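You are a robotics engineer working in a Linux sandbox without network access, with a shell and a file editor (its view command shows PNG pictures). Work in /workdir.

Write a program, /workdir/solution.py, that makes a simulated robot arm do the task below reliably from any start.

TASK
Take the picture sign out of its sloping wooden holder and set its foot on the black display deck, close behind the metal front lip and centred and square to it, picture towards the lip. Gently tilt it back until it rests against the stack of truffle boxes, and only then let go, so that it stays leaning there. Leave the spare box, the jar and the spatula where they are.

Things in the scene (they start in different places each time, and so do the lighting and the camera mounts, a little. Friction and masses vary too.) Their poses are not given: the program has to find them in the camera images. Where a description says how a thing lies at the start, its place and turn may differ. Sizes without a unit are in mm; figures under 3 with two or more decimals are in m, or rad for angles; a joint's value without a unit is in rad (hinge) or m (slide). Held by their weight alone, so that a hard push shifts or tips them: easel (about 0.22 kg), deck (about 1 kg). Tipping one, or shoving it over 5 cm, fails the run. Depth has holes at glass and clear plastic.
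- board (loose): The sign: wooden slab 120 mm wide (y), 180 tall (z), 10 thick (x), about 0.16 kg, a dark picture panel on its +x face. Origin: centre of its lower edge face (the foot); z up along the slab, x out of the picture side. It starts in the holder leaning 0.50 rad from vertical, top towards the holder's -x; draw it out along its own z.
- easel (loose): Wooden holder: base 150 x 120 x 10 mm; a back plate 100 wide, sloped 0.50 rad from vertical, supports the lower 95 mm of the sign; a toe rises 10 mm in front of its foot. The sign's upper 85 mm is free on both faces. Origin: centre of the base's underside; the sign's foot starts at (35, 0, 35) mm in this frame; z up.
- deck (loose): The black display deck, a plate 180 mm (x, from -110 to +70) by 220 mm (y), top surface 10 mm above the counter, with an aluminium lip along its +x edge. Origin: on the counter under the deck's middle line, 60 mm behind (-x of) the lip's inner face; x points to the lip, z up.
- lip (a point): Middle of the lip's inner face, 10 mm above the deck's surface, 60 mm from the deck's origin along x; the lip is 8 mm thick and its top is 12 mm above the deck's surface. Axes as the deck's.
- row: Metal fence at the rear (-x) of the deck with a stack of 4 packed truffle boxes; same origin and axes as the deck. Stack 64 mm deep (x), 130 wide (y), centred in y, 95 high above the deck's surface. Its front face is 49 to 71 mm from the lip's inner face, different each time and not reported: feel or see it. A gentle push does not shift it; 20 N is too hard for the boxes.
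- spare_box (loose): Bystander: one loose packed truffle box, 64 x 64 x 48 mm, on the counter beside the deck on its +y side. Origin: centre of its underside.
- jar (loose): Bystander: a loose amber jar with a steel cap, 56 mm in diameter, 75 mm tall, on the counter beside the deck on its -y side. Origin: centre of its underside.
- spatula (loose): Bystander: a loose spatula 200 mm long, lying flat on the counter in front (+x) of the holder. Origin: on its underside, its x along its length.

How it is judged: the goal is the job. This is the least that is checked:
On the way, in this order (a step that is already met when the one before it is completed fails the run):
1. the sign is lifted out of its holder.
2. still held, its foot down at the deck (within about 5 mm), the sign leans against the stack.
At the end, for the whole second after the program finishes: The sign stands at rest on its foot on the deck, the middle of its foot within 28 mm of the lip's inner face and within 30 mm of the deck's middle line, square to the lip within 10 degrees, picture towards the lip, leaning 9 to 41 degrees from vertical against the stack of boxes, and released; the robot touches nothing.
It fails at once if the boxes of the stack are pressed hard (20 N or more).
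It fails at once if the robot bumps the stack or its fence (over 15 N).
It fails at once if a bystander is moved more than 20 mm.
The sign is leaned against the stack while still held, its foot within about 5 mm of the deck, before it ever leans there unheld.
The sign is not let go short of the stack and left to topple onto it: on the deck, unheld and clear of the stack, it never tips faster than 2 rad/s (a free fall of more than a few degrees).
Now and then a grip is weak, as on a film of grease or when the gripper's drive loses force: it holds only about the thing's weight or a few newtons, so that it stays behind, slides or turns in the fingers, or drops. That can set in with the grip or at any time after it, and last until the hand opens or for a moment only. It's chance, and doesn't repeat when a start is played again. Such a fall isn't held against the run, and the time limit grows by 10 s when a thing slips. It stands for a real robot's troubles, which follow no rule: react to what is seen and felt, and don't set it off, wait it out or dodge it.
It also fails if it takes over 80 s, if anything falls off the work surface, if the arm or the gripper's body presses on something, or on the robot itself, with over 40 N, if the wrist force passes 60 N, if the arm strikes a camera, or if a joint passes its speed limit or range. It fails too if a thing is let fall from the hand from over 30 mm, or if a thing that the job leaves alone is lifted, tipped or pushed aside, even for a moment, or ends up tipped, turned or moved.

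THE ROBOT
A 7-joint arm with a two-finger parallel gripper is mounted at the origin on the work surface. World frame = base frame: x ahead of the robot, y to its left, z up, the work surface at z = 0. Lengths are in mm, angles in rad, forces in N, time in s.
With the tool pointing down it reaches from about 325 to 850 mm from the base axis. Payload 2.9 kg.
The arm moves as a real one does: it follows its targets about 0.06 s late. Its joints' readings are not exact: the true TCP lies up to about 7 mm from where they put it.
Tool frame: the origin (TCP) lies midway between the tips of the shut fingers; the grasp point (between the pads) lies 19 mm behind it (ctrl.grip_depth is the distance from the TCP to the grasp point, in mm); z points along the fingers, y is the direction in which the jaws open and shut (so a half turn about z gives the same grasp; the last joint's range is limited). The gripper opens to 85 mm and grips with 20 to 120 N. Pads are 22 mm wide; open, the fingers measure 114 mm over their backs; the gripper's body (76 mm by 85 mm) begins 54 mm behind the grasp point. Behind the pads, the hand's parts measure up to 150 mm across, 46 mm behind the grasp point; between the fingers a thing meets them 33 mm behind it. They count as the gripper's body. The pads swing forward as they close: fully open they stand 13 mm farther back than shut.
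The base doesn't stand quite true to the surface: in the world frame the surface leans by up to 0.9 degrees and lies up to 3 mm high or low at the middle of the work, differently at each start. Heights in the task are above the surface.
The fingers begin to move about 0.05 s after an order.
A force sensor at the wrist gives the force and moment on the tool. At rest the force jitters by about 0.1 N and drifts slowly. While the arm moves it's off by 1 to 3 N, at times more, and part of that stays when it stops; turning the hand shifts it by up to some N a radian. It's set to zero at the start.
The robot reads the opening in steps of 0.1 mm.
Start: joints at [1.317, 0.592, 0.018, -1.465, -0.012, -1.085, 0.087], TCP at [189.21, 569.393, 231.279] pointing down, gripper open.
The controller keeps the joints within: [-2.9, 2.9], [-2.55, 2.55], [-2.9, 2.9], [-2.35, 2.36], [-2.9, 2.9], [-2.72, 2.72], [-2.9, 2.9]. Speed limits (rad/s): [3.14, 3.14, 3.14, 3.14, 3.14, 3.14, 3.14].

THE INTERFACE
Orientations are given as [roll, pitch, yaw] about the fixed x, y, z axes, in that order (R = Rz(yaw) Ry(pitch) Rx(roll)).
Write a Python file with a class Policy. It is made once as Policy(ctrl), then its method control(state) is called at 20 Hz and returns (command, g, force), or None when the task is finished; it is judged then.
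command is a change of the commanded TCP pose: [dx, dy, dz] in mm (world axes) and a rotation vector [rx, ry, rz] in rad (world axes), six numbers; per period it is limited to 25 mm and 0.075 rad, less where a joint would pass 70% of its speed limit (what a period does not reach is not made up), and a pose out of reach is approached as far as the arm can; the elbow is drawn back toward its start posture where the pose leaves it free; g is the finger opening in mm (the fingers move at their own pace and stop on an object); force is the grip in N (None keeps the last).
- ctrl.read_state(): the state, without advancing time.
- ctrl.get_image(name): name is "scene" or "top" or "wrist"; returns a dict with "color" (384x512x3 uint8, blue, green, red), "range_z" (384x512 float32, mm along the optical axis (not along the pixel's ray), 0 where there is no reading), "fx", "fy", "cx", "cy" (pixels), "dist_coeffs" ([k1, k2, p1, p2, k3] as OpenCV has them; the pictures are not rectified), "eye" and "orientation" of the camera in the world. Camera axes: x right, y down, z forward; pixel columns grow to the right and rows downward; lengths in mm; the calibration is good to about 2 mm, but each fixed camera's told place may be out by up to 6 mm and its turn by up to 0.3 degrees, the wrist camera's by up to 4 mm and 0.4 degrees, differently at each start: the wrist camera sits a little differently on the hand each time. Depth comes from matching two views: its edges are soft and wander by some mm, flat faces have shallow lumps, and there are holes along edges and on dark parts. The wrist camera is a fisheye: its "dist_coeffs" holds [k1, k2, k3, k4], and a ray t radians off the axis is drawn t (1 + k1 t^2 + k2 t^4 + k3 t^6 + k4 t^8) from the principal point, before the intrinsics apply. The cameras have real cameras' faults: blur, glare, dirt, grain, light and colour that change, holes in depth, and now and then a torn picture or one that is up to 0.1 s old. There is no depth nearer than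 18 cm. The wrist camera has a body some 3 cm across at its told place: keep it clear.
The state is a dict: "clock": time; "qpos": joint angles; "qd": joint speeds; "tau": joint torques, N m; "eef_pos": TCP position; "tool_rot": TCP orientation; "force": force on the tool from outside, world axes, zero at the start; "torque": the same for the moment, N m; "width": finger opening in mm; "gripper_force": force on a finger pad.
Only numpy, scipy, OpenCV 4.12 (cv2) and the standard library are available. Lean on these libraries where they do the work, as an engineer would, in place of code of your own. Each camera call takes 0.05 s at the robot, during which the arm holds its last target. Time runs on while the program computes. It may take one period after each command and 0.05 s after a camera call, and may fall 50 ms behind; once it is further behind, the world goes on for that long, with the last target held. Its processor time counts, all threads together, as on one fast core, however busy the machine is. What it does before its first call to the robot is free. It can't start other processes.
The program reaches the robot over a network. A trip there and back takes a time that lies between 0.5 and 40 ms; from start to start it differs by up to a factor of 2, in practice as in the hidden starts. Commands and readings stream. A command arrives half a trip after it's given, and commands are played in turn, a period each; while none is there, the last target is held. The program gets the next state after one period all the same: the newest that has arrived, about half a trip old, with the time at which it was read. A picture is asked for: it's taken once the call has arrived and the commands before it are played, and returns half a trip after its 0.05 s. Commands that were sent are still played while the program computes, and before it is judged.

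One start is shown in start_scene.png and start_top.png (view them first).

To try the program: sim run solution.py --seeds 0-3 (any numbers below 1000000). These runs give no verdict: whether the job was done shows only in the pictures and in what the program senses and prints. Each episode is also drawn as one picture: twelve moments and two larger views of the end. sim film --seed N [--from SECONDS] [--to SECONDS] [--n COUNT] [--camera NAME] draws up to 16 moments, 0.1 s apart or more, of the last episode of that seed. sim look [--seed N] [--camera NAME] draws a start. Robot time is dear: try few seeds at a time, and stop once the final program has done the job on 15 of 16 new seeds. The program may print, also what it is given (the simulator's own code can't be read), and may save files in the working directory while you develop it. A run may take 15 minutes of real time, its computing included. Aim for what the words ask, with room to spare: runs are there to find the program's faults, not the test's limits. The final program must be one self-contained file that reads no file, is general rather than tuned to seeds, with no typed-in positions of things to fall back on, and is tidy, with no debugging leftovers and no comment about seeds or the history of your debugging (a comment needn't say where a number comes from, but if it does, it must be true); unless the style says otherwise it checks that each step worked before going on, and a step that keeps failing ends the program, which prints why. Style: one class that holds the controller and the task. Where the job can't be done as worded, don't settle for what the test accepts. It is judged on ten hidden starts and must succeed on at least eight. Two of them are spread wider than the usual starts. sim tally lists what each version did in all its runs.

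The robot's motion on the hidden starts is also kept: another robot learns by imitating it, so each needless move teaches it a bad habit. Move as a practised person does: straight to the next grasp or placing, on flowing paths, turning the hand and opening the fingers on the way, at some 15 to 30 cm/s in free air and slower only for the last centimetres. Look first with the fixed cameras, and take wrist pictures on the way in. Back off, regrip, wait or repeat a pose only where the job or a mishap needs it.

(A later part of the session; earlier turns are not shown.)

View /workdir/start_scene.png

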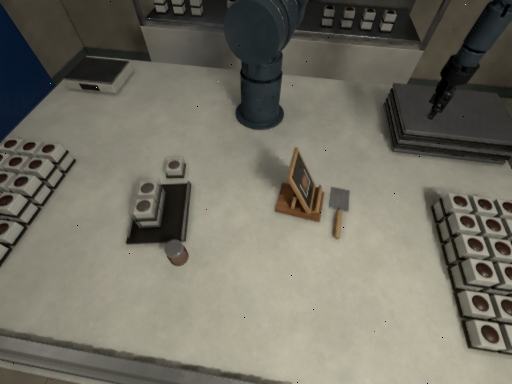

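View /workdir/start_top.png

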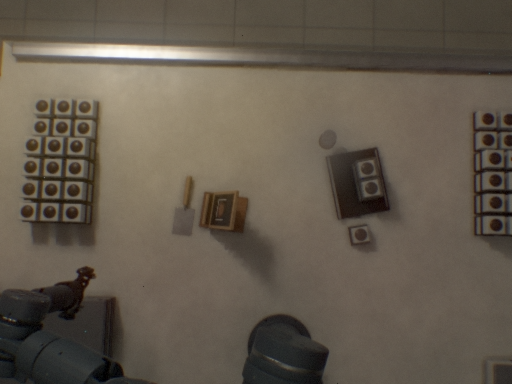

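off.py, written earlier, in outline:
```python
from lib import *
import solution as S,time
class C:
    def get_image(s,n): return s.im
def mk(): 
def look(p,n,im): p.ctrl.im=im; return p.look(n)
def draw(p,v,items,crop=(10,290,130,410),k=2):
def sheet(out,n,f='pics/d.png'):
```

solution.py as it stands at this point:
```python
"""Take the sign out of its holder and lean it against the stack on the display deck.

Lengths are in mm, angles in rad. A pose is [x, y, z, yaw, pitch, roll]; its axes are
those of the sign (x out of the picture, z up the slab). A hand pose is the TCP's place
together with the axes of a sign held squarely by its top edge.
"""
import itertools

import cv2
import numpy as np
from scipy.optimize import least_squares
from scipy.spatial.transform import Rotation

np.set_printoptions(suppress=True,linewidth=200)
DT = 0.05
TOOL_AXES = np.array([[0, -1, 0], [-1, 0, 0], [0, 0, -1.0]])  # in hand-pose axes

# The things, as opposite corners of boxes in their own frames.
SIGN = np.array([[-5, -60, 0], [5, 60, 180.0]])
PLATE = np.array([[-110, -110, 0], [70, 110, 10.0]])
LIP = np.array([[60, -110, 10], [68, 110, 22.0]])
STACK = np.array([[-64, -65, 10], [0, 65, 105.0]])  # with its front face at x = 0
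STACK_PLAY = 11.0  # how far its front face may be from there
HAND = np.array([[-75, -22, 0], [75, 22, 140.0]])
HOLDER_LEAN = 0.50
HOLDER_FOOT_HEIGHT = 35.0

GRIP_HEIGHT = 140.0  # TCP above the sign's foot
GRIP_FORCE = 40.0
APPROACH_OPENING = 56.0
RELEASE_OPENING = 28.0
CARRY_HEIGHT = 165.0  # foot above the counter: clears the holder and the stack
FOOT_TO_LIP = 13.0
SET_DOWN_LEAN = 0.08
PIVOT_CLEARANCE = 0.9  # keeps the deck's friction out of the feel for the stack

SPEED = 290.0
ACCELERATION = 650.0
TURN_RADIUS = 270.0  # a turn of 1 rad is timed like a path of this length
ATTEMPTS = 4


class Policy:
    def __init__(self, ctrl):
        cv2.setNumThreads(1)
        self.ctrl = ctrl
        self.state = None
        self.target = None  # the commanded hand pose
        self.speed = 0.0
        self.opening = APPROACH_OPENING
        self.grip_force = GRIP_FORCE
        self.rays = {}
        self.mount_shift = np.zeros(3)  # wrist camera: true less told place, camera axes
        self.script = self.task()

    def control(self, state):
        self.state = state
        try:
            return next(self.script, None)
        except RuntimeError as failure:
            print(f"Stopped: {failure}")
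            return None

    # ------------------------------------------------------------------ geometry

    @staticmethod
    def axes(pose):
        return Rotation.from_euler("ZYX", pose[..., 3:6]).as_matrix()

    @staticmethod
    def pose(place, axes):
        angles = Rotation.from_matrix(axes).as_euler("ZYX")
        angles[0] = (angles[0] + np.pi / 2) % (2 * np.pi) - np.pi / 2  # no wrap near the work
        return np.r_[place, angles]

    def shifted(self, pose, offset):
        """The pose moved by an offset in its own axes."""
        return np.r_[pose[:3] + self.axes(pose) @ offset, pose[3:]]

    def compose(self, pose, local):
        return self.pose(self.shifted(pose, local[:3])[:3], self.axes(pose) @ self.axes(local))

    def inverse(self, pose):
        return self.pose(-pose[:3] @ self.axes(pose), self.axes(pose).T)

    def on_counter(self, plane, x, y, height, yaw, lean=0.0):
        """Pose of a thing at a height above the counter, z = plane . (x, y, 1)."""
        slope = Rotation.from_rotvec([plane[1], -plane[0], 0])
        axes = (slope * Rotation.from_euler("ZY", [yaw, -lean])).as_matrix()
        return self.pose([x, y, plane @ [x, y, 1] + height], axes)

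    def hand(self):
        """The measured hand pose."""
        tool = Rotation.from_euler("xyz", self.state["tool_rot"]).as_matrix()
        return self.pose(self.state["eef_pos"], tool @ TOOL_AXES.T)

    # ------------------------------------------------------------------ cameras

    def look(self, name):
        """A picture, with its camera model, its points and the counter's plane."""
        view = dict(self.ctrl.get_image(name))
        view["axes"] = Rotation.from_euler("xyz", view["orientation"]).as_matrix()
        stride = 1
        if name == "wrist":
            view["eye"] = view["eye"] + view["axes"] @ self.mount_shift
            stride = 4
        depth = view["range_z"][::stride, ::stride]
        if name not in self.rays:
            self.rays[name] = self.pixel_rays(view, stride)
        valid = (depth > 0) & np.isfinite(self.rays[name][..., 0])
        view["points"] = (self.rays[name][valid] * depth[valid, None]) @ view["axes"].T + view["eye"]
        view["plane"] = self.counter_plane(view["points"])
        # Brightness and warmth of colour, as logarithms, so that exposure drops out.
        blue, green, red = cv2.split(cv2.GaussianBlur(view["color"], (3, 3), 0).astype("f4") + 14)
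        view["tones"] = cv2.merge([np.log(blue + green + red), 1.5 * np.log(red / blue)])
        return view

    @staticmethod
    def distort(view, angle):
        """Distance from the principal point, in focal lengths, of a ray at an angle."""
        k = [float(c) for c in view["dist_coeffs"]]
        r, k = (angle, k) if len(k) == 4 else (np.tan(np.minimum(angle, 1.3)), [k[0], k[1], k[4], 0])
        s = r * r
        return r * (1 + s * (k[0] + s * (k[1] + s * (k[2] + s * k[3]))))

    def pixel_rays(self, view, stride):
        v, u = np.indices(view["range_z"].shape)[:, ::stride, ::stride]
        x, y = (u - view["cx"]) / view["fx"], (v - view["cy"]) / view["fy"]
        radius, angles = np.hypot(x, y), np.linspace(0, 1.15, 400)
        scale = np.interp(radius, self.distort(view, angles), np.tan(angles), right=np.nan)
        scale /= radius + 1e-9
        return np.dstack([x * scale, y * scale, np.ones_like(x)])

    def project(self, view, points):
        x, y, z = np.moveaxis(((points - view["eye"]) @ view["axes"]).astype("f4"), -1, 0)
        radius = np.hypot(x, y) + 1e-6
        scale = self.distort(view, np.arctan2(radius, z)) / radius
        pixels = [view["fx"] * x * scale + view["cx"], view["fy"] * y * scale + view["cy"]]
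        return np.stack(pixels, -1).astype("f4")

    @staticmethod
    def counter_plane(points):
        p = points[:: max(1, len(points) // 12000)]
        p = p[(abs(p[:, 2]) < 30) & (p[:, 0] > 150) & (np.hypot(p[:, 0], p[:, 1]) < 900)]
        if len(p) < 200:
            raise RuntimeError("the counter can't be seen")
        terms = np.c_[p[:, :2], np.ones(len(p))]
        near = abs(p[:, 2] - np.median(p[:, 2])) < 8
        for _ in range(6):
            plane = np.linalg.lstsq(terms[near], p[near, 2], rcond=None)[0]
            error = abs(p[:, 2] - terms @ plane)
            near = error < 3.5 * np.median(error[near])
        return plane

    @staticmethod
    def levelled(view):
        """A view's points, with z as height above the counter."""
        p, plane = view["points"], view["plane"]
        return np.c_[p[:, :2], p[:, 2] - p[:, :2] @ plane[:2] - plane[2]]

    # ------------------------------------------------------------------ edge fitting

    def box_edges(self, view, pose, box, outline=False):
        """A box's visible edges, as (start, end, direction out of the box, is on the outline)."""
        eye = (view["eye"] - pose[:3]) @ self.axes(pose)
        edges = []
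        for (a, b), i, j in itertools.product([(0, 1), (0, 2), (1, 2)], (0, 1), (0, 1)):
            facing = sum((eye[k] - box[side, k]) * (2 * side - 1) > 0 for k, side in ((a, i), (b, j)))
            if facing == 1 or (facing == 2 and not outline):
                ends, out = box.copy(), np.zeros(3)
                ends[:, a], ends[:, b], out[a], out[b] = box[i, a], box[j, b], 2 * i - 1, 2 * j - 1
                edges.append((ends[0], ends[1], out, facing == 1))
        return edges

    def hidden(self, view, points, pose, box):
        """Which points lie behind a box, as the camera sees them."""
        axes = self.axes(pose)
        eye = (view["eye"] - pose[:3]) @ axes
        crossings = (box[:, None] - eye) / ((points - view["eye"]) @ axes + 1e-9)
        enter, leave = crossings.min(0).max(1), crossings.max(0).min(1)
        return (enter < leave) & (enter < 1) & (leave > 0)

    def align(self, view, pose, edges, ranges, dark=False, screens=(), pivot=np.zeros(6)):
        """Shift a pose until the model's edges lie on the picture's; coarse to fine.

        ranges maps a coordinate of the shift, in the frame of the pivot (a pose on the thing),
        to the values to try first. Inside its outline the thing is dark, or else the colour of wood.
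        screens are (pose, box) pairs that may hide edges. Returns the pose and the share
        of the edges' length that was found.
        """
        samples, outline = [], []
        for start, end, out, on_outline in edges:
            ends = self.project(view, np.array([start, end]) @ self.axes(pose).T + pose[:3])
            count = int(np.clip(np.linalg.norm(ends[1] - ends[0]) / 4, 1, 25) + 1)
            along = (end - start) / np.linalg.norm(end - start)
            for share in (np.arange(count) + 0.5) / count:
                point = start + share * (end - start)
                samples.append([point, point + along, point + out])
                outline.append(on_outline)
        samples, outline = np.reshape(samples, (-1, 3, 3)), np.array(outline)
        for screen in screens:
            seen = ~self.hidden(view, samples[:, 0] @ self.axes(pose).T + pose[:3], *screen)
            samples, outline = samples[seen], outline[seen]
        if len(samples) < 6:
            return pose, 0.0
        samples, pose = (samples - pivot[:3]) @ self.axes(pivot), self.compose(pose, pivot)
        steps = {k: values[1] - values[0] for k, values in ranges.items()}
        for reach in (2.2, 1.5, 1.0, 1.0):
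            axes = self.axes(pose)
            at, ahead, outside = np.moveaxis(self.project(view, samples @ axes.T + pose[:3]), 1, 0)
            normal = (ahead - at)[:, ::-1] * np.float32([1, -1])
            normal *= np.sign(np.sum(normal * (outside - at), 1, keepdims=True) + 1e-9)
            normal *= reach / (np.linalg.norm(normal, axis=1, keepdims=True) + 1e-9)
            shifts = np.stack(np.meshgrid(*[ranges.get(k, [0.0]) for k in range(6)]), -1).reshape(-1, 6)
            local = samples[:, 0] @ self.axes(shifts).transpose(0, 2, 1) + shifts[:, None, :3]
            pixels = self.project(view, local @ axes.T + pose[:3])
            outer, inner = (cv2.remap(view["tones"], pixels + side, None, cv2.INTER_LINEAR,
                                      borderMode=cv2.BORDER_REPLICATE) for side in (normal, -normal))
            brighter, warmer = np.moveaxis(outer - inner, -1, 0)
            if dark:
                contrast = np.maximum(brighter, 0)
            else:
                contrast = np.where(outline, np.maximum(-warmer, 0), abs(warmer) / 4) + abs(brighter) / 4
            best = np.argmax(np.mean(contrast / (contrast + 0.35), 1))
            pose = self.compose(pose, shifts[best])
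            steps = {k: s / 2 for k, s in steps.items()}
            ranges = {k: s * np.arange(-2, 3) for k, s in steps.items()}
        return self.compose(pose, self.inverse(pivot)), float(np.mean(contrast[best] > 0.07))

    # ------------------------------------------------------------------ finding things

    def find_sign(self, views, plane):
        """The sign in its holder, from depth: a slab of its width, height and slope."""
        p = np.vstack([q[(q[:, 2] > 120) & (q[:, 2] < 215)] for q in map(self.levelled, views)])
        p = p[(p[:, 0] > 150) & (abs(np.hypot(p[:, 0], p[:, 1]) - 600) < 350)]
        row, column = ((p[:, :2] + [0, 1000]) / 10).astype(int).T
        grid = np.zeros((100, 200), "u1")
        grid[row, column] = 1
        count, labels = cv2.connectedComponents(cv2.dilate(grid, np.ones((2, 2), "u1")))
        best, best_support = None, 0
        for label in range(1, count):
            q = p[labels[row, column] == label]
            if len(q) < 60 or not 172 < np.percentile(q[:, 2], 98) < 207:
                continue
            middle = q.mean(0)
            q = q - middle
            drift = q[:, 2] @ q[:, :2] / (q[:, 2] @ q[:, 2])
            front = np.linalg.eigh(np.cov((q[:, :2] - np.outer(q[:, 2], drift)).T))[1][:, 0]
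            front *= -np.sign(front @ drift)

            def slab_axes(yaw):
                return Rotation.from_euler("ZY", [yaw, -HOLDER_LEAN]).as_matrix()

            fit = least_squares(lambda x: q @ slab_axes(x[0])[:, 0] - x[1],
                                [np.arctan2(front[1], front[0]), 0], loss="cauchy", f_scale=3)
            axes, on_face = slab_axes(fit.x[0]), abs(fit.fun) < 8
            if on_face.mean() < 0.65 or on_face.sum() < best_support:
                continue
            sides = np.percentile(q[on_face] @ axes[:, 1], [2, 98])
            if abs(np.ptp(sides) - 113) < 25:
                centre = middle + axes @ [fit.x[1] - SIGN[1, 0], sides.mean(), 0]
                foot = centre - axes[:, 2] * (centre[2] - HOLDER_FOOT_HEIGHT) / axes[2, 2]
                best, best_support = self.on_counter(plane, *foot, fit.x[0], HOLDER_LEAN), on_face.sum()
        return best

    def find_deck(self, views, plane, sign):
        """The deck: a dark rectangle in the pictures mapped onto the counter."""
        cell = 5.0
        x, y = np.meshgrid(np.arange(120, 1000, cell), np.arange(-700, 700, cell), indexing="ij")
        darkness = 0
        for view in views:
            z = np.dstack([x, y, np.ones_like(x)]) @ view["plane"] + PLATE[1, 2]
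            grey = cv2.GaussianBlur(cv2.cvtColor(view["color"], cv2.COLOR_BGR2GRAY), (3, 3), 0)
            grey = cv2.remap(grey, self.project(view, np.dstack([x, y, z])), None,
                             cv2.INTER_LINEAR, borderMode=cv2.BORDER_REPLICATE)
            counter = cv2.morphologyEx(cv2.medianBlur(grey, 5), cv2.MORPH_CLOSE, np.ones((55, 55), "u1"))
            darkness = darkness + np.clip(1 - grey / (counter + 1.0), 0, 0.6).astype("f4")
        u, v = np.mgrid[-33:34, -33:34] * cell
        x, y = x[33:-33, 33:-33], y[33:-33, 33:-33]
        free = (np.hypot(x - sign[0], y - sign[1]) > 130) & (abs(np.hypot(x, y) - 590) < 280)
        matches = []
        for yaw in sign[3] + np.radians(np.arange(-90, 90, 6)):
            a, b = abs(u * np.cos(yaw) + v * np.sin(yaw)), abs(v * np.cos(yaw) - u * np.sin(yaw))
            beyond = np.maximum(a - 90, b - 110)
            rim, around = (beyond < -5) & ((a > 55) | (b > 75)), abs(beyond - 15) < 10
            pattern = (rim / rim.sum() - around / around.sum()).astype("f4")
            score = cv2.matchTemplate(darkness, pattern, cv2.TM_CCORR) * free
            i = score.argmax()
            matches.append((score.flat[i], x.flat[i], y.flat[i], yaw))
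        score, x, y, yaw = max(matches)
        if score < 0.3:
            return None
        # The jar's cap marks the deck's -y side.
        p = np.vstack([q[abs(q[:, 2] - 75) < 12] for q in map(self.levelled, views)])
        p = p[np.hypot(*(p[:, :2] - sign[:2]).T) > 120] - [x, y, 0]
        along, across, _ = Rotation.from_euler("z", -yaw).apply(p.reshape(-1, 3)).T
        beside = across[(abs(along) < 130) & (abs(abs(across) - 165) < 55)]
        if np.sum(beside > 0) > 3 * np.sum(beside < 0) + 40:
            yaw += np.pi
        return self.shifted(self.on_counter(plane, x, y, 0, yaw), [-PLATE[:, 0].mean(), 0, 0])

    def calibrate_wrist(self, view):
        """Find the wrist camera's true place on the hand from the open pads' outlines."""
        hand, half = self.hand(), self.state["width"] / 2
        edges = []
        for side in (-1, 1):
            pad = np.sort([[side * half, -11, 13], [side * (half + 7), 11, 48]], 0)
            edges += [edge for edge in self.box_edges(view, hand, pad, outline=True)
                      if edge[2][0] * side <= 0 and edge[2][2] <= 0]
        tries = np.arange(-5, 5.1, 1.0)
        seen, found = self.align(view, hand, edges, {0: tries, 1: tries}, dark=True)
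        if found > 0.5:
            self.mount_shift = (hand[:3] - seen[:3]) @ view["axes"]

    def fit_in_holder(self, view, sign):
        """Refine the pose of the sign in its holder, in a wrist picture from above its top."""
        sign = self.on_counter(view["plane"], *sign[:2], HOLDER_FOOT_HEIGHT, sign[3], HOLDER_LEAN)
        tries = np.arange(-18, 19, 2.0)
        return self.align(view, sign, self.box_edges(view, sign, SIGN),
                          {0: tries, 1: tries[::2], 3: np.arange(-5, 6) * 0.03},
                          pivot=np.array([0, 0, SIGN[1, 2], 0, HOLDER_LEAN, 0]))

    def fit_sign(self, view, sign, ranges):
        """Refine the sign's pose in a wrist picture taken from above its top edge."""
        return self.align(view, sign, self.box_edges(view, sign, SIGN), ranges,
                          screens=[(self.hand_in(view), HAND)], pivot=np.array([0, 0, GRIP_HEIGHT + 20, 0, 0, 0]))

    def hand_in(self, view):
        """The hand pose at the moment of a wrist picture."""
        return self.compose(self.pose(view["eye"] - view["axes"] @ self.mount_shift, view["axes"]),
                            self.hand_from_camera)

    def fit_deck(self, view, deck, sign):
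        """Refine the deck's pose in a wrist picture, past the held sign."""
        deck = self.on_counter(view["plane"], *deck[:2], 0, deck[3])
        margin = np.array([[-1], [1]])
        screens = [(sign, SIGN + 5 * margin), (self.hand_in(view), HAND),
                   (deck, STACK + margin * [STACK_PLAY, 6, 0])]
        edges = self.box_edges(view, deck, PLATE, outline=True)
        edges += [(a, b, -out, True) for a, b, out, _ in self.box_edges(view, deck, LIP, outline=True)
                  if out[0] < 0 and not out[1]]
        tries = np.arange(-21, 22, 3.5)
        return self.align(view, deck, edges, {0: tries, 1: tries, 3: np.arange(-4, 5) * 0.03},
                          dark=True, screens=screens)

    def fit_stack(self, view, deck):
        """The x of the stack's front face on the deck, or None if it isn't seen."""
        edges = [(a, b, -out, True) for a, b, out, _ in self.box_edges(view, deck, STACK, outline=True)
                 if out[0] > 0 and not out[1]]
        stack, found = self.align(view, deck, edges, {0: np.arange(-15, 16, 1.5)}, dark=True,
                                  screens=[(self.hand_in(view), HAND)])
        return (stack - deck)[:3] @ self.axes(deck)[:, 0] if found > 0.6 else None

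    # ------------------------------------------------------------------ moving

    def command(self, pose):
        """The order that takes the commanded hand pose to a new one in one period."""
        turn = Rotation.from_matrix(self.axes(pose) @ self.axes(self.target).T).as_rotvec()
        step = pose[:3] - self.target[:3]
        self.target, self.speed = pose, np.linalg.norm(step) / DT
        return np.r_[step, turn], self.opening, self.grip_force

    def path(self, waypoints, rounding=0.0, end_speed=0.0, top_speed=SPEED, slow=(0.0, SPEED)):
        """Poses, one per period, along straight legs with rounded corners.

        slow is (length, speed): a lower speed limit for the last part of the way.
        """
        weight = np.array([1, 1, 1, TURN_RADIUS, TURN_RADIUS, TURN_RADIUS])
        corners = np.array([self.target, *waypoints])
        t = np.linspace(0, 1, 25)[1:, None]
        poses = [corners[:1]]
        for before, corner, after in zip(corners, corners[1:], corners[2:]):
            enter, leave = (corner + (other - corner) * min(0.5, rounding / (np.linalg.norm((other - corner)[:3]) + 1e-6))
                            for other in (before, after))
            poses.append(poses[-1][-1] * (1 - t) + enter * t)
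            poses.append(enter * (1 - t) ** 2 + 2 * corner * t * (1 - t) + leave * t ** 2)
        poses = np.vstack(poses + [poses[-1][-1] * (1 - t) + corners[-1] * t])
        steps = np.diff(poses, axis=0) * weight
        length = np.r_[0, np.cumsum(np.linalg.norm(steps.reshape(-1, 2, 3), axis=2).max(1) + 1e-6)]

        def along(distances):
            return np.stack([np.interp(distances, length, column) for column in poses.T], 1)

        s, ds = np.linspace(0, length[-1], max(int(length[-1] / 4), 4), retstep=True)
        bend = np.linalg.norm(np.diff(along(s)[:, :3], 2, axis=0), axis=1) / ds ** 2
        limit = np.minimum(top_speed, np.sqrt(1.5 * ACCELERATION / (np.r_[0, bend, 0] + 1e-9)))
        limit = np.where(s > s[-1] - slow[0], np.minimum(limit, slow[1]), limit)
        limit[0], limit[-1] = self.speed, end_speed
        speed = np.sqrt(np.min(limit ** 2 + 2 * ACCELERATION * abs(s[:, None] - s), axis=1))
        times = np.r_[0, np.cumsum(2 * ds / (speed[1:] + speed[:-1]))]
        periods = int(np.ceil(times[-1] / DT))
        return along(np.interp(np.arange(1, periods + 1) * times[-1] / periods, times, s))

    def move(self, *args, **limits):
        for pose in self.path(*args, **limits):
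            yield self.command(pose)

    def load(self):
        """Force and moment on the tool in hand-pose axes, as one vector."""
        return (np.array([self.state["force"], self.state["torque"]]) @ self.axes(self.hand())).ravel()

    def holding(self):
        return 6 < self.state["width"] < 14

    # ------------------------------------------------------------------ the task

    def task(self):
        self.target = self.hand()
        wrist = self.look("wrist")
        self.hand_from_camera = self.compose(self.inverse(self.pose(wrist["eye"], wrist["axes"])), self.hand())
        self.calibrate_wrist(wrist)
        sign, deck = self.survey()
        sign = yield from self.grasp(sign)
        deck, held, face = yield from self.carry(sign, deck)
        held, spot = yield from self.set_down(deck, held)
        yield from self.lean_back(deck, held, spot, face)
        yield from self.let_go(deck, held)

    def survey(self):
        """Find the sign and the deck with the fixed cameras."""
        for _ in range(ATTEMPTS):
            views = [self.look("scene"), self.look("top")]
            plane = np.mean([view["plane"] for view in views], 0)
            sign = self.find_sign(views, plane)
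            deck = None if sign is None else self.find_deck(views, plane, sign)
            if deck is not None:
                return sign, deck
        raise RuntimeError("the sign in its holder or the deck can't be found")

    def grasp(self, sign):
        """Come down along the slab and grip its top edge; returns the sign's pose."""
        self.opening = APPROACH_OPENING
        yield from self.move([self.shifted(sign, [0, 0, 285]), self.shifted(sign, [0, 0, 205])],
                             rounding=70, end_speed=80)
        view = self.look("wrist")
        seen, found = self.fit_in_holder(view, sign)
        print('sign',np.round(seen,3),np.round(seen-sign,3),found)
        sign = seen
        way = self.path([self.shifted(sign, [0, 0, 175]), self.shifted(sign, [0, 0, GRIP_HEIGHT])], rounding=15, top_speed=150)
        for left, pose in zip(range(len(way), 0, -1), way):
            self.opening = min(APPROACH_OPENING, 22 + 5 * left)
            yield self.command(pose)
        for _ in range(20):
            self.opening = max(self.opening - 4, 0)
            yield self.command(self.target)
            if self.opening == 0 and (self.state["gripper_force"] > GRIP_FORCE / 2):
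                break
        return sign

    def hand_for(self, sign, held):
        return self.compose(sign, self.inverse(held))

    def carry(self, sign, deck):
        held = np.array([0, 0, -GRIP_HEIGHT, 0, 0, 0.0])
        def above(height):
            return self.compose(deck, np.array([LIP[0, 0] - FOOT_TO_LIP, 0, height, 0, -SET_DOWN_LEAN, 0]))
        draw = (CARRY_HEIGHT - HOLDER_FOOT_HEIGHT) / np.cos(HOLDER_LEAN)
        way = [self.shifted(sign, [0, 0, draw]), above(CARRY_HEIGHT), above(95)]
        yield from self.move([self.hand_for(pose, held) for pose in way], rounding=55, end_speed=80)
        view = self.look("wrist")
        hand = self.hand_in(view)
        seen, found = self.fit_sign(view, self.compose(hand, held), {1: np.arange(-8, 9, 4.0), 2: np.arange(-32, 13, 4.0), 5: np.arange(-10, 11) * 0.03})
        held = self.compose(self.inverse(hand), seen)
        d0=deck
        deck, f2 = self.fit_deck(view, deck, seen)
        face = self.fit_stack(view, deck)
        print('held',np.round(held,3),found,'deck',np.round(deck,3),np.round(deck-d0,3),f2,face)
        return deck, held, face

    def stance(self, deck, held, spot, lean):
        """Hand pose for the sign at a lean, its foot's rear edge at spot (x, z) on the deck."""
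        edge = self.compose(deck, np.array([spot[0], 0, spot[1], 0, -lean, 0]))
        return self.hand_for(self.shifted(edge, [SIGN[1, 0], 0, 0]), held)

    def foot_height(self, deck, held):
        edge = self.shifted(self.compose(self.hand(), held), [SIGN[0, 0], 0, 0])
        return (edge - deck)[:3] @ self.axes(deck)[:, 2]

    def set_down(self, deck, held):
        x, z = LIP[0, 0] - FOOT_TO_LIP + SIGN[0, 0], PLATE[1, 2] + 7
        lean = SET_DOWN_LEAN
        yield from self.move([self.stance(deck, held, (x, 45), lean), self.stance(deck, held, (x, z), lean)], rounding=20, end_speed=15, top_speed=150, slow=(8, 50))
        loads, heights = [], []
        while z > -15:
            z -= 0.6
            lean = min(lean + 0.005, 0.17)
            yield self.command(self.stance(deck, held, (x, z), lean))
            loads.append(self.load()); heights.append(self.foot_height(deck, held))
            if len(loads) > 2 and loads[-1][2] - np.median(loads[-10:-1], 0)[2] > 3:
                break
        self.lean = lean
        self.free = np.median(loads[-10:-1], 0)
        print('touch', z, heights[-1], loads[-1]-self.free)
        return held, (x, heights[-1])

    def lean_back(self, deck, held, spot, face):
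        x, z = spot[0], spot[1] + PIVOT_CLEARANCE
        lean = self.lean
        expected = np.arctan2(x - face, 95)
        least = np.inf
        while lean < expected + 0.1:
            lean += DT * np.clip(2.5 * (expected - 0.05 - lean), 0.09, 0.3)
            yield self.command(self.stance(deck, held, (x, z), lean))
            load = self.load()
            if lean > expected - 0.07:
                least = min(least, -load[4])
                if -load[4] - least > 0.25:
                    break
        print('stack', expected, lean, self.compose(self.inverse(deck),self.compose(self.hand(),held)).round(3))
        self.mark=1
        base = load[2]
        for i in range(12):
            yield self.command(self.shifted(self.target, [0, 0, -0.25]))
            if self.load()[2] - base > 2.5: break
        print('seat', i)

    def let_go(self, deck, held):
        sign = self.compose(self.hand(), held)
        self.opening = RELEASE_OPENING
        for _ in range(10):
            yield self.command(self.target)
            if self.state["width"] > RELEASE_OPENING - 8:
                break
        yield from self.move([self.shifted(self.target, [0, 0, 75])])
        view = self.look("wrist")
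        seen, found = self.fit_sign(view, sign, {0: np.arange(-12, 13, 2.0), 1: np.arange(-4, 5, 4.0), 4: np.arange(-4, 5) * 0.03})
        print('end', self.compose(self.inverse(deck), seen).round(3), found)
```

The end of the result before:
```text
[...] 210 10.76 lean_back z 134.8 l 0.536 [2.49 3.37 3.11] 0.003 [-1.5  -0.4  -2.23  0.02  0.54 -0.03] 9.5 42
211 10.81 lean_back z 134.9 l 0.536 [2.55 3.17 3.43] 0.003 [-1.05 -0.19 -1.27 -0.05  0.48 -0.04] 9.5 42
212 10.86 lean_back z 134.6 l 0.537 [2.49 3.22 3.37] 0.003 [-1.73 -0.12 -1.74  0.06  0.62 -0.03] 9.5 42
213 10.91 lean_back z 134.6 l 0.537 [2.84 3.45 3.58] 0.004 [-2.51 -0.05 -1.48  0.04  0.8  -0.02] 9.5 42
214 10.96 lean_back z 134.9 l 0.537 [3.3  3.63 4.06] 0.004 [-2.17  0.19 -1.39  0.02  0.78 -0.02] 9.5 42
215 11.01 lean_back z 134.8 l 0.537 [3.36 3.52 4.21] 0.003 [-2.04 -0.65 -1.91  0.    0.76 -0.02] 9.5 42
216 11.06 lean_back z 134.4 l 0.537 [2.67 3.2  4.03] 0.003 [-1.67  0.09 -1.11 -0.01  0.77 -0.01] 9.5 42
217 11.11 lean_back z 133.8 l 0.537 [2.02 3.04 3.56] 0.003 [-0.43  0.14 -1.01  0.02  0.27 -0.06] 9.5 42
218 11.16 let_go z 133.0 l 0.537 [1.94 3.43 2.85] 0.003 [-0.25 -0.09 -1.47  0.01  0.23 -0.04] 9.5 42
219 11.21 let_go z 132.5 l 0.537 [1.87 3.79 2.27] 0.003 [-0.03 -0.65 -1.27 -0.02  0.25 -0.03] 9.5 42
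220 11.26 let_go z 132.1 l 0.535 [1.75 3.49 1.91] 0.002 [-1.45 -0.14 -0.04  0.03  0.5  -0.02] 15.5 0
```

```bash
cd /workdir; python3 - <<'E'
s=open('solution.py').read()
s=s.replace("np.set_printoptions(suppress=True,linewidth=200)\n","")
s=s.replace("import itertools\n","import collections\nimport itertools\n")
s=s.replace("# The things,","START_TCP = np.array([189.21, 569.393, 231.279])  # the controller's first target\n\n# The things,")
a=s.index("GRIP_HEIGHT = ");b=s.index("    # ------------------------------------------------------------------ geometry")
s=s[:a]+'''GRIP_HEIGHT = 139.0  # TCP above the sign's foot
LOOK_HEIGHT = 205.0  # the same, for the wrist picture on the way in
GRIP_FORCE = 28.0
FIRM_GRIP_FORCE = 80.0  # once the grip is felt to fade
APPROACH_OPENING = 56.0
RELEASE_OPENING = 30.0

CARRY_HEIGHT = 165.0  # foot above the counter: clears the holder and the stack
CARRY_LEAN = 0.12
DESCENT_GAP = 8.0  # between foot and lip, on the way down past the lip
FINAL_GAP = 1.5  # a released foot skids forward, so it is left almost at the lip
PIVOT_CLEARANCE = 0.8  # keeps the deck's friction out of the feel for the stack
TOUCH_FORCE = 2.5  # N along the slab: the foot is on the deck
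LEAN_MOMENT = 0.25  # N m at the wrist: about 1 N from the stack

SPEED = 290.0
ACCELERATION = 650.0
TURN_RADIUS = 270.0  # a turn of 1 rad is timed like a path of this length
ATTEMPTS = 4


class Policy:
    def __init__(self, ctrl):
        cv2.setNumThreads(1)
        self.ctrl = ctrl
        self.state = None
        self.loads = collections.deque(maxlen=10)  # recent force and moment, hand-pose axes
        self.target = None  # the commanded hand pose
        self.speed = 0.0
        self.opening = APPROACH_OPENING
        self.grip_force = GRIP_FORCE
        self.rays = {}  # each camera's pixel directions
        self.mount_shift = np.zeros(3)  # wrist camera: true less told place, camera axes
        self.hand_from_camera = None  # the hand pose in the wrist camera's told frame
        self.counter = None  # the counter's plane, as last seen
        self.sign = None  # the sign's pose while it stands free
        self.held = None  # the sign's pose in the hand while it is gripped
        self.held_bias = None  # what the wrist camera gets wrong about that
        self.deck = None
        self.face = None  # (nearest, farthest) x of the stack's front face on the deck
        self.stance = None  # x, z of the foot's rear edge on the deck, and the sign's lean
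        self.trouble = None
        self.script = self.task()

    def control(self, state):
        self.state = state
        self.loads.append((np.array([state["force"], state["torque"]]) @ self.axes(self.hand())).ravel())
        if self.held is not None and self.holding() and state["gripper_force"] < GRIP_FORCE / 2:
            self.grip_force = FIRM_GRIP_FORCE
        try:
            return next(self.script, None)
        except RuntimeError as failure:
            print(f"Stopped: {failure}")
            return None

'''+s[b:]

a=s.index("    def find_sign(");b=s.index("    def find_deck(")
s=s[:a]+'''    def find_sign(self, views):
        """The sign from depth: a sloping slab of its size, in the holder or on the deck."""
        p = np.vstack([q[(q[:, 2] > 120) & (q[:, 2] < 215)] for q in map(self.levelled, views)])
        p = p[(p[:, 0] > 150) & (abs(np.hypot(p[:, 0], p[:, 1]) - 600) < 350)]
        row, column = ((p[:, :2] + [0, 1000]) / 10).astype(int).T
        grid = np.zeros((100, 200), "u1")
        grid[row, column] = 1
        count, labels = cv2.connectedComponents(cv2.dilate(grid, np.ones((2, 2), "u1")))
        clusters = [p[labels[row, column] == label] for label in range(1, count)]
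        slabs = (self.fit_slab(q) for q in sorted(clusters, key=len, reverse=True) if len(q) > 60)
        return next((slab for slab in slabs if slab is not None), None)

    def fit_slab(self, points):
        """The sign's pose if these levelled points are its upper part, else None."""
        middle = points.mean(0)
        q = points - middle
        on_deck = self.deck is not None and np.hypot(*(middle - self.deck[:3])[:2]) < 110
        foot_height = PLATE[1, 2] + 2.5 if on_deck else HOLDER_FOOT_HEIGHT
        drift = q[:, 2] @ q[:, :2] / (q[:, 2] @ q[:, 2])
        front = np.linalg.eigh(np.cov((q[:, :2] - np.outer(q[:, 2], drift)).T))[1][:, 0]
        front *= -np.sign(front @ drift)

        def slab_axes(x):
            return Rotation.from_euler("ZY", [x[1], -x[2] if on_deck else -HOLDER_LEAN]).as_matrix()

        guess = [0, np.arctan2(front[1], front[0])] + [HOLDER_LEAN] * int(on_deck)
        fit = least_squares(lambda x: q @ slab_axes(x)[:, 0] - x[0], guess, loss="cauchy", f_scale=3)
        axes, on_face = slab_axes(fit.x), abs(fit.fun) < 8
        if on_face.mean() < 0.65:
            return None
        sides = np.percentile(q[on_face] @ axes[:, 1], [2, 98])
        centre = middle + axes @ [fit.x[0] - SIGN[1, 0], sides.mean(), 0]
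        foot = centre - axes[:, 2] * (centre[2] - foot_height) / axes[2, 2]
        length = np.percentile((points[on_face] - foot) @ axes[:, 2], 98)
        if abs(np.ptp(sides) - 113) > 25 or abs(length - 178) > 18:
            return None
        return self.on_counter(self.counter, *foot, fit.x[1], np.arcsin(axes[2, 0]))

'''+s[b:]
s=s.replace("def find_deck(self, views, plane, sign):","def find_deck(self, views, sign):").replace("self.on_counter(plane, x, y, 0, yaw)","self.on_counter(self.counter, x, y, 0, yaw)")

a=s.index("    def fit_in_holder(");b=s.index("    def hand_in(")
s=s[:a]+'''    def fit_standing(self, view):
        """Refine the pose of the standing sign in a wrist picture from above its top edge."""
        sign = self.resting(self.sign, view["plane"])
        tries = np.arange(-18, 19, 2.0)
        return self.align(view, sign, self.box_edges(view, sign, SIGN),
                          {0: tries, 1: tries[::2], 3: np.arange(-5, 6) * 0.03},
                          pivot=np.array([0, 0, SIGN[1, 2], 0, -sign[4], 0]))

    def fit_near_hand(self, view, sign, ranges):
        """Refine the pose of the sign in or just beyond the fingers."""
        return self.align(view, sign, self.box_edges(view, sign, SIGN), ranges,
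                          screens=[(self.hand_in(view), HAND)],
                          pivot=np.array([0, 0, GRIP_HEIGHT + self.ctrl.grip_depth, 0, 0, 0]))

    def fit_held(self, view):
        """The sign's pose in the hand, where it may have slid or turned; None if not seen."""
        hand = self.hand_in(view)
        expected = self.held + self.held_bias
        ranges = {1: np.arange(-8, 9, 4.0), 2: np.arange(-36, 13, 4.0), 5: np.arange(-12, 13) * 0.03}
        seen, found = self.fit_near_hand(view, self.compose(hand, expected), ranges)
        if found < 0.4:
            return None
        change = self.relative(hand, seen) - expected
        print('   held change', change.round(3), found)#D
        return self.held + change * (abs(change[2]) > 3.5 or abs(change[5]) > 0.035)

'''+s[b:]
s=s.replace('''    def fit_deck(self, view, deck, sign):
        """Refine the deck's pose in a wrist picture, past the held sign."""
        deck = self.on_counter(view["plane"], *deck[:2], 0, deck[3])
        margin = np.array([[-1], [1]])
        screens = [(sign, SIGN + 5 * margin), (self.hand_in(view), HAND),
''','''    def fit_deck(self, view):
        """Refine the deck's pose in a wrist picture, past the held sign."""
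        deck = self.on_counter(view["plane"], *self.deck[:2], 0, self.deck[3])
        hand, margin = self.hand_in(view), np.array([[-1], [1]])
        screens = [(self.compose(hand, self.held), SIGN + 5 * margin), (hand, HAND),
''')
s=s.replace("tries = np.arange(-21, 22, 3.5)","tries = np.arange(-28, 29, 3.5)").replace("3: np.arange(-4, 5) * 0.03},\n                          dark","3: np.arange(-5, 6) * 0.03},\n                          dark")
a=s.index("    def fit_stack(");b=s.index("    # ------------------------------------------------------------------ moving")
s=s[:a]+'''    def fit_stack(self, view):
        """The nearest and farthest x at which the stack's front face may stand on the deck."""
        edges = [(a, b, -out, True) for a, b, out, _ in self.box_edges(view, self.deck, STACK, outline=True)
                 if out[0] > 0 and not out[1]]
        stack, found = self.align(view, self.deck, edges, {0: np.arange(-15, 16, 1.5)}, dark=True,
                                  screens=[(self.hand_in(view), HAND)])
        x, doubt = (self.relative(self.deck, stack)[0], 5) if found > 0.6 else (0, STACK_PLAY + 5)
        return x + doubt, x - doubt

'''+s[b:]
s=s.replace('''    def on_counter(''','''    def relative(self, frame, pose):
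        """The pose in another frame."""
        return self.compose(self.inverse(frame), pose)

    def on_counter(''')
s=s.replace('''    def hand(self):''','''    def resting(self, pose, plane):
        """The pose of a thing on the counter, carried over to a new sight of the counter."""
        old, new = (self.on_counter(p, *pose[:2], 0, 0) for p in (self.counter, plane))
        return self.compose(new, self.relative(old, pose))

    def hand(self):''')
a=s.index("    def move(self")
s=s[:a]+'''    def follow(self, poses, bump=25.0):
        """Play poses. Stops and returns False at a bump (N) or when the sign leaves the hand."""
        step = np.zeros(6)
        for pose in poses:
            if np.linalg.norm(self.load_change()[:3]) > bump:
                self.speed = 0.0
                return self.failed("the hand bumped into something")
            if self.held is not None and not self.holding():
                for share in (0.75, 0.5, 0.25, 0):
                    yield self.command(self.target + share * step)
                return self.failed("the sign slipped out of the fingers")
            step = pose - self.target
            yield self.command(pose)
        return True

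    def load_change(self):
        """Force and moment now, less what they have been of late."""
        return self.loads[-1] - np.median(self.loads, 0)

    def holding(self):
        return 7 < self.state["width"] < 16

    def hand_for(self, sign):
        """The hand pose that puts the held sign at a pose."""
        return self.compose(sign, self.inverse(self.held))

    def hand_at(self, x, z, lean):
        """The hand pose that puts the rear edge of the sign's foot at x, z on the deck."""
        edge = self.compose(self.deck, np.array([x, 0, z, 0, -lean, 0]))
        return self.hand_for(self.shifted(edge, [SIGN[1, 0], 0, 0]))

    def foot_height(self):
        """Measured z, on the deck, of the rear edge of the held sign's foot."""
        edge = self.shifted(self.compose(self.hand(), self.held), [SIGN[0, 0], 0, 0])
        return self.relative(self.deck, edge)[2]

    @staticmethod
    def rear_edge(gap, lean):
        """The x of the foot's rear edge that leaves a gap between the foot and the lip."""
        return LIP[0, 0] - gap - np.ptp(SIGN[:, 0]) * np.cos(lean)

    def meeting_lean(self, face):
        """The lean at which the sign, its foot at the lip, meets a stack with its face at that x."""
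        lean = HOLDER_LEAN
        for _ in range(2):
            lean = np.arctan2(self.rear_edge(FINAL_GAP, lean) - face, np.ptp(STACK[:, 2]))
        return lean

    def tilt_step(self, z):
        """One period of the tilt about the foot, which creeps up to the lip meanwhile.

        The pace changes slowly and never stops, because joints that stop stick.
        """
        x, _, lean = self.stance
        meeting = self.meeting_lean(self.face[0])
        lean += DT * (0.08 + 0.3 * max(meeting - lean, 0))
        x = min(x + 0.2, self.rear_edge(FINAL_GAP, meeting))
        self.stance = x, z, lean
        return self.command(self.hand_at(*self.stance))

    # ------------------------------------------------------------------ the task

    def task(self):
        hand = self.hand()
        # The arm sags a little off its first target, which the commands are added to.
        at_start = np.linalg.norm(hand[:3] - START_TCP) < 10
        self.target = np.r_[START_TCP, hand[3], 0, 0] if at_start else hand
        self.calibrate_wrist()
        if not self.survey():
            raise RuntimeError("the sign in its holder or the deck can't be found")
        for attempt in range(ATTEMPTS):
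            steps = [self.carry, self.set_down, self.lean_back, self.let_go]
            if self.held is None or not self.holding():
                steps = [self.find_again] * (attempt > 0) + [self.grasp] + steps
            for step in steps:
                if not (yield from step()):
                    break
            else:
                print("Done: the sign leans against the stack.")
                return
        raise RuntimeError(f"{ATTEMPTS} attempts failed; in the last, {self.trouble}")

    def failed(self, trouble):
        self.trouble = trouble
        print(f"At {self.state['clock']:.1f} s {trouble}.")
        return False

    def survey(self):
        """Find the sign, and the first time the deck, with the fixed cameras."""
        for _ in range(3):
            views = [self.look("scene"), self.look("top")]
            if self.deck is None:
                self.counter = np.mean([view["plane"] for view in views], 0)
            self.sign = self.find_sign(views)
            if self.sign is not None and self.deck is None:
                self.deck = self.find_deck(views, self.sign)
            if self.sign is not None and self.deck is not None:
                return True
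        return False

    def find_again(self):
        """After a mishap: open, rise clear of the sign and look where it is."""
        self.held, self.opening, self.grip_force = None, APPROACH_OPENING, GRIP_FORCE
        rise = max(265 - self.target[2], 10) / self.axes(self.target)[2, 2]
        yield from self.follow(self.path([self.shifted(self.target, [0, 0, rise])]), bump=np.inf)
        if not self.survey():
            aside = self.target + np.r_[-120 * self.target[:2] / np.hypot(*self.target[:2]), 100, 0, 0, 0]
            aside[:2] *= max(1, 400 / np.hypot(*aside[:2]))
            yield from self.follow(self.path([aside]))
            if not self.survey():
                raise RuntimeError(f"{self.trouble}, and it no longer stands where it can be gripped")
        return True

    def grasp(self):
        """Come down along the slab and grip its top edge."""
        way = [self.shifted(self.sign, [0, 0, LOOK_HEIGHT + above]) for above in (80, 0)]
        if np.linalg.norm((way[1] - self.target)[:3]) < 90:
            way = way[1:]
        if not (yield from self.follow(self.path(way, rounding=70, end_speed=80))):
            return False
        for _ in range(3):
            view = self.look("wrist")
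            sign, found = self.fit_standing(view)
            print('   sign', sign.round(3), (sign - self.sign).round(3), found)#D
            if found > 0.35:
                break
        else:
            return self.failed("the wrist camera didn't see the sign")
        self.sign, self.counter = sign, view["plane"]

        way = [self.shifted(sign, [0, 0, GRIP_HEIGHT + above]) for above in (38, 0)]
        poses = self.path(way, rounding=15, top_speed=140)
        for left, pose in zip(range(len(poses), 0, -1), poses):
            self.opening = min(APPROACH_OPENING, 22 + 5 * left)
            if not (yield from self.follow([pose], bump=12)):
                return False
        for _ in range(14):
            self.opening = max(self.opening - 4, 0)
            yield self.command(self.target)
            if self.holding() and self.state["gripper_force"] > GRIP_FORCE / 2:
                break
        if not self.holding():
            return self.failed("the fingers closed on nothing")

        # The pads square the sign up in their own plane; the rest follows from where it stood.
        view = self.look("wrist")
        hand = self.hand_in(view)
        self.sign, self.counter = self.resting(sign, view["plane"]), view["plane"]
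        self.held = self.relative(hand, self.sign) * [0, 1, 1, 0, 0, 1]
        print('   grip', self.relative(hand, self.sign).round(3), self.load_change().round(1))#D
        tries = np.arange(-10, 11, 2.0)
        seen, _ = self.fit_near_hand(view, self.compose(hand, self.held), {1: tries, 2: tries})
        self.held_bias = self.relative(hand, seen) - self.held
        print('   bias', self.held_bias.round(3), _)#D
        return True

    def carry(self):
        """Draw the sign out along its own length, bring it over the deck and look."""
        sign = self.compose(self.target, self.held)
        rise = max(CARRY_HEIGHT - sign[2], 20) / self.axes(sign)[2, 2]
        x = self.rear_edge(DESCENT_GAP, CARRY_LEAN)
        way = [self.shifted(self.target, [0, 0, rise]),
               self.hand_at(x, CARRY_HEIGHT, CARRY_LEAN), self.hand_at(x, 90, CARRY_LEAN)]
        if not (yield from self.follow(self.path(way, rounding=55, end_speed=80), bump=15)):
            return False
        for tries_left in (2, 1, 0):
            view = self.look("wrist")
            held = self.fit_held(view)
            deck, found = self.fit_deck(view)
            level = abs((view["plane"] - self.counter) @ [*deck[:2], 1]) < 5
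            print('   deck', deck.round(3), (deck - self.deck).round(3), found, (view["plane"] - self.counter) @ [*deck[:2], 1])#D
            if held is not None and found > 0.5 and (level or not tries_left):
                self.held, self.deck, self.counter = held, deck, view["plane"]
                self.face = self.fit_stack(view)
                return True
        return self.failed("the wrist camera didn't see the held sign and the deck")

    def set_down(self):
        """Lower the foot behind the lip, already starting the tilt, until the deck is felt."""
        lean = max(self.meeting_lean(self.face[0]) - 0.3, 0.04)
        x, top = self.rear_edge(DESCENT_GAP, lean), PLATE[1, 2]
        self.stance = x, top + 3, lean
        way = [self.hand_at(x, top + 35, lean), self.hand_at(*self.stance)]
        poses = self.path(way, rounding=20, end_speed=10, top_speed=130, slow=(10, 50))
        if not (yield from self.follow(poses, bump=7)):
            return False
        while self.stance[1] > top - 3 and self.load_change()[2] < TOUCH_FORCE:
            yield self.tilt_step(self.stance[1] - 0.3)
        # A weak grip slides before the deck is felt; the foot is then where it was seen to be.
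        felt = self.load_change()[2] >= TOUCH_FORCE
        print('   touch', felt, self.foot_height(), np.round(self.stance, 3), self.load_change().round(1), self.face)#D
        if felt:
            self.stance = self.stance[0], self.foot_height() + PIVOT_CLEARANCE, self.stance[2]
        return self.holding() or self.failed("the sign slipped out of the fingers")

    def lean_back(self):
        """Tilt the sign until the stack is felt, and seat it on both deck and stack."""
        earliest = self.meeting_lean(self.face[0])
        latest = self.meeting_lean(min(self.face[1], -STACK_PLAY - 3))
        free = np.median(self.loads, 0)
        width, free_moment = self.state["width"], -np.inf

        def pressed():
            """The stack turns the hand back, or prises a weak grip open."""
            return free_moment - self.loads[-1][4] > LEAN_MOMENT or self.state["width"] > width + 1.5

        while not pressed():
            if self.stance[2] > latest:
                return self.failed("the stack wasn't felt")
            foot_force = self.loads[-1][2] - free[2]
            yield self.tilt_step(self.stance[1] + 0.08 * (foot_force > TOUCH_FORCE + 1))
            if not self.holding():
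                return self.failed("the sign slipped out of the fingers")
            if self.stance[2] > earliest - 0.03:
                free_moment = max(free_moment, self.loads[-1][4])
        print('   stack', earliest, np.round(self.stance, 3), self.relative(self.deck, self.compose(self.hand(), self.held)).round(3), self.foot_height())#D

        x, z, lean = self.stance
        lowest, free, resting = z - PIVOT_CLEARANCE - 0.6, np.median(self.loads, 0), 0
        for _ in range(24):
            on_deck = z <= lowest or self.loads[-1][2] - free[2] > TOUCH_FORCE
            resting = resting + 1 if on_deck and pressed() else 0
            if resting >= 3:
                print('   seated', _, self.foot_height(), (self.loads[-1] - free).round(1))#D
                return True
            z -= 0.3 * (not on_deck)
            lean += 0.002 * (not pressed())
            yield self.command(self.hand_at(x, z, lean))
        return self.failed("the sign wouldn't rest against the stack")

    def let_go(self):
        """Open, draw the fingers off along the slab, and check that the sign stays."""
        sign = self.compose(self.hand(), self.held)
        self.held, self.opening = None, RELEASE_OPENING
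        for _ in range(20):
            yield self.command(self.target)
            if self.state["width"] > RELEASE_OPENING - 10:
                break
        else:
            raise RuntimeError("the fingers don't open")
        yield from self.follow(self.path([self.shifted(self.target, [0, 0, 75])]))
        ranges = {0: np.arange(-14, 15, 2.0), 1: np.arange(-12, 13, 4.0), 4: np.arange(-4, 5) * 0.03}
        for _ in range(3):
            seen, found = self.fit_near_hand(self.look("wrist"), sign, ranges)
            x, y, _, yaw, pitch, _ = self.relative(self.deck, seen)
            print('   end', self.relative(self.deck, seen).round(3), found)#D
            if found > 0.4 and LIP[0, 0] - x < 24 and abs(y) < 25 and abs(yaw) < 0.14 and 0.2 < -pitch < 0.7:
                return True
        return self.failed("the sign didn't stay where it was left")
'''
s=s.replace('''    def calibrate_wrist(self, view):
        """Find the wrist camera's true place on the hand from the open pads' outlines."""
        hand, half = self.hand(), self.state["width"] / 2
''','''    def calibrate_wrist(self):
        """Find the wrist camera's true place on the hand from the open pads' outlines."""
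        view = self.look("wrist")
        hand, half = self.hand(), self.state["width"] / 2
        self.hand_from_camera = self.relative(self.pose(view["eye"], view["axes"]), hand)
''')
open('work.py','w').write(s)
h=open('hook.py').read().replace("s.load()","s.loads[-1]").replace("_P=Policy","_P=Policy\nnp.set_printoptions(suppress=True,linewidth=200)")
open('hook.py','w').write(h)
E
cat > go.sh <<'E'
grep -v '#D$' work.py > solution.py; cat work.py hook.py $2 > dev.py; sim run dev.py --seeds $1
E
sed -i 's/^class C:/class C:\n    grip_depth=18.7/' off.py
cat > v8.py <<'E'
from off import *
grp=load()
for d in grp:
    p=mk();p.state=d['state'];p.ctrl.get_image=lambda n:d[n];p.calibrate_wrist();print(p.survey(),p.sign,p.deck)
E
grep -v '#D$' work.py > solution.py; python3 v8.py && bash go.sh 4-7
```

```text
True [563.938 247.042  35.644   1.388  -0.501   0.016] [ 545.331 -155.553   -0.375    1.806   -0.006    0.012]
True [700.703 -30.669  42.992   1.664  -0.512   0.002] [593.347 298.174  12.065   1.14   -0.009   0.007]
True [ 562.591 -117.838   33.346    1.178   -0.514    0.001] [487.651 198.476   2.254   1.178  -0.014   0.001]
True [485.3   291.013  33.577   1.273  -0.506  -0.015] [ 534.663 -265.003   -1.697    1.588   -0.002   -0.014]
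True [533.631 374.037  38.999   1.171  -0.51    0.008] [ 478.782 -250.362   -3.466    1.381   -0.012    0.004]
True [525.577 -86.001  38.331   1.406  -0.499   0.012] [483.276 264.73    3.88    1.406   0.001   0.01 ]
True [567.256 -87.858  39.675   1.268  -0.494   0.012] [535.96  224.091   4.291   1.268   0.006   0.01 ]
True [547.023 389.816  44.958   1.713  -0.511  -0.01 ] [ 515.465 -185.763    2.468    1.294   -0.014   -0.004]
seed 4: ran (9.81 s)
  peaks (forces smoothed over 0.04 s; joint_speed as a share of its limit): {'wrist_N': 52.93, 'joint_speed': 0.29}
  printed:
       sign [568.056 -84.758  34.443   1.278  -0.492   0.002] [ 1.569  2.753 -5.168 -0.014  0.002 -0.011] 0.7227722772277227
       grip [  -1.794   -1.218 -134.759   -0.       0.002   -0.006] [-0.7 -0.1  5.3 -0.1  0.   0. ]
       bias [-0.     0.253  0.498  0.     0.    -0.   ] 0.4915254237288136
       held change [ 0.     0.674 -1.5   -0.     0.     0.007] 0.6440677966101694
       deck [542.798 245.012  -0.62    1.228   0.002   0.001] [ 5.303 21.469 -4.869  0.041 -0.005 -0.009] 0.7796610169491526 1.9454935942982914
    At 8.5 s the hand bumped into something.
    At 8.5 s the hand bumped into something.
    At 8.5 s the hand bumped into something.
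    At 8.5 s the hand bumped into something.
    Stopped: 4 attempts failed; in the last, the hand bumped into something
    data/r_14392407.pkl
seed 5: ran (13.06 s)
  peaks (forces smoothed over 0.04 s; joint_speed as a share of its limit): {'wrist_N': 17.76, 'joint_speed': 0.19}
  printed:
       sign [530.818 383.745  35.22    1.192  -0.512  -0.001] [-2.037  9.638 -3.799  0.019 -0.002 -0.008] 0.65
       grip [   0.051   -1.07  -135.783    0.004   -0.      -0.003] [ 7.5  2.4  7.1  0.4 -2.   0.1]
       bias [ 0.    -0.002 -0.75   0.     0.    -0.   ] 0.47368421052631576
       held change [-0.     0.09  -0.499 -0.     0.     0.004] 0.8245614035087719
       deck [ 482.072 -246.968   -8.156    1.367   -0.008   -0.003] [ 3.325  3.387 -4.684 -0.015  0.004 -0.008] 0.8793103448275862 -1.2497999646269882
       touch True 10.556523506588533 [43.008 11.5    0.08 ] [ 0.5 -2.8  8.  -0.3 -0.  -0. ] (np.float64(17.00000000000003), np.float64(7.000000000000028))
       stack 0.32533249653828444 [49.025 12.477  0.377] [53.993  0.046 14.33  -0.002 -0.373  0.001] 12.506529037753186
       seated 11 11.279363775742777 [ 6.3 -0.3  1.2 -0.1 -1.5 -0.1]
       end [62.398  0.622 16.177 -0.003 -0.438  0.001] 0.7592592592592593
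    Done: the sign leans against the stack.
    data/r_14394554.pkl
seed 6: ran (14.42 s)
  peaks (forces smoothed over 0.04 s; joint_speed as a share of its limit): {'wrist_N': 44.51, 'joint_speed': 0.29}
  printed:
       sign [521.799 -83.846  38.214   1.407  -0.498   0.007] [-5.591  1.589 -0.163  0.021  0.    -0.005] 0.5686274509803921
       grip [  -1.671   -0.744 -134.887    0.       0.003   -0.006] [ 0.1 -0.6  6.5 -0.  -0.3 -0.1]
       bias [ 0.     8.981 -3.303  0.     0.     0.   ] 0.43333333333333335
       held change [ -0.    -10.284  -0.422  -0.      0.     -0.011] 0.5818181818181818
       deck [485.412 275.01    6.044   1.434  -0.005   0.005] [ 1.727 10.353  2.028  0.049 -0.007 -0.006] 0.9322033898305084 2.515489865508584
       touch True 9.832078687582726 [43.024 11.8    0.245] [ 2.4  1.1 23.   0.8 -1.6 -0. ] (np.float64(-3.6249999999998295), np.float64(-13.62499999999983))
       stack 0.512135805748464 [49.783 13.272  0.589] [54.245 -0.671 16.332 -0.003 -0.585  0.   ] 13.571522055660136
       seated 3 13.85548409338416 [ 5.1 -0.3 14.2 -0.2 -0.2 -0.2]
       end [60.099  3.429 20.264 -0.002 -0.625  0.001] 0.6181818181818182
    Done: the sign leans against the stack.
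    data/r_14396579.pkl
seed 7: ran (13.06 s)
  peaks (forces smoothed over 0.04 s; joint_speed as a share of its limit): {'wrist_N': 15.84, 'joint_speed': 0.22}
  printed:
       sign [544.405 396.519  42.543   1.752  -0.507  -0.017] [-1.558  6.435 -2.402  0.037  0.004 -0.006] 0.8461538461538461
       grip [  -1.465   -3.331 -134.246   -0.002   -0.002   -0.007] [ 1.9  0.1 -0.   0.  -0.3 -0.1]
       bias [ 0.     0.237 -1.752  0.     0.     0.   ] 0.71875
       held change [-0. -0.  0. -0.  0.  0.] 0.8571428571428571
       deck [ 518.697 -182.116    1.127    1.326   -0.009   -0.007] [ 3.27   3.636 -1.509  0.03   0.005 -0.002] 0.8813559322033898 -0.09523062074409183
       touch True 10.089153483917375 [43.709 10.6    0.212] [ 0.7 -0.1  5.  -0.1 -0.1 -0. ] (np.float64(3.8749999999999076), np.float64(-6.125000000000092))
       stack 0.44768255487982545 [49.485 11.449  0.508] [54.181  0.052 13.953 -0.001 -0.505  0.001] 11.535259836260513
       seated 11 11.431039763031851 [12.9  2.5 13.7  0.5 -2.1 -0.1]
       end [63.539  3.656 18.736 -0.002 -0.57   0.001] 0.7719298245614035
    Done: the sign leans against the stack.
    data/r_14394592.pkl
seed 4 drawn, picture: /workdir/pics/film_19_4.png
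seed 5 drawn, picture: /workdir/pics/film_19_5.png
seed 6 drawn, picture: /workdir/pics/film_19_6.png
seed 7 drawn, picture: /workdir/pics/film_19_7.png
4 run
```

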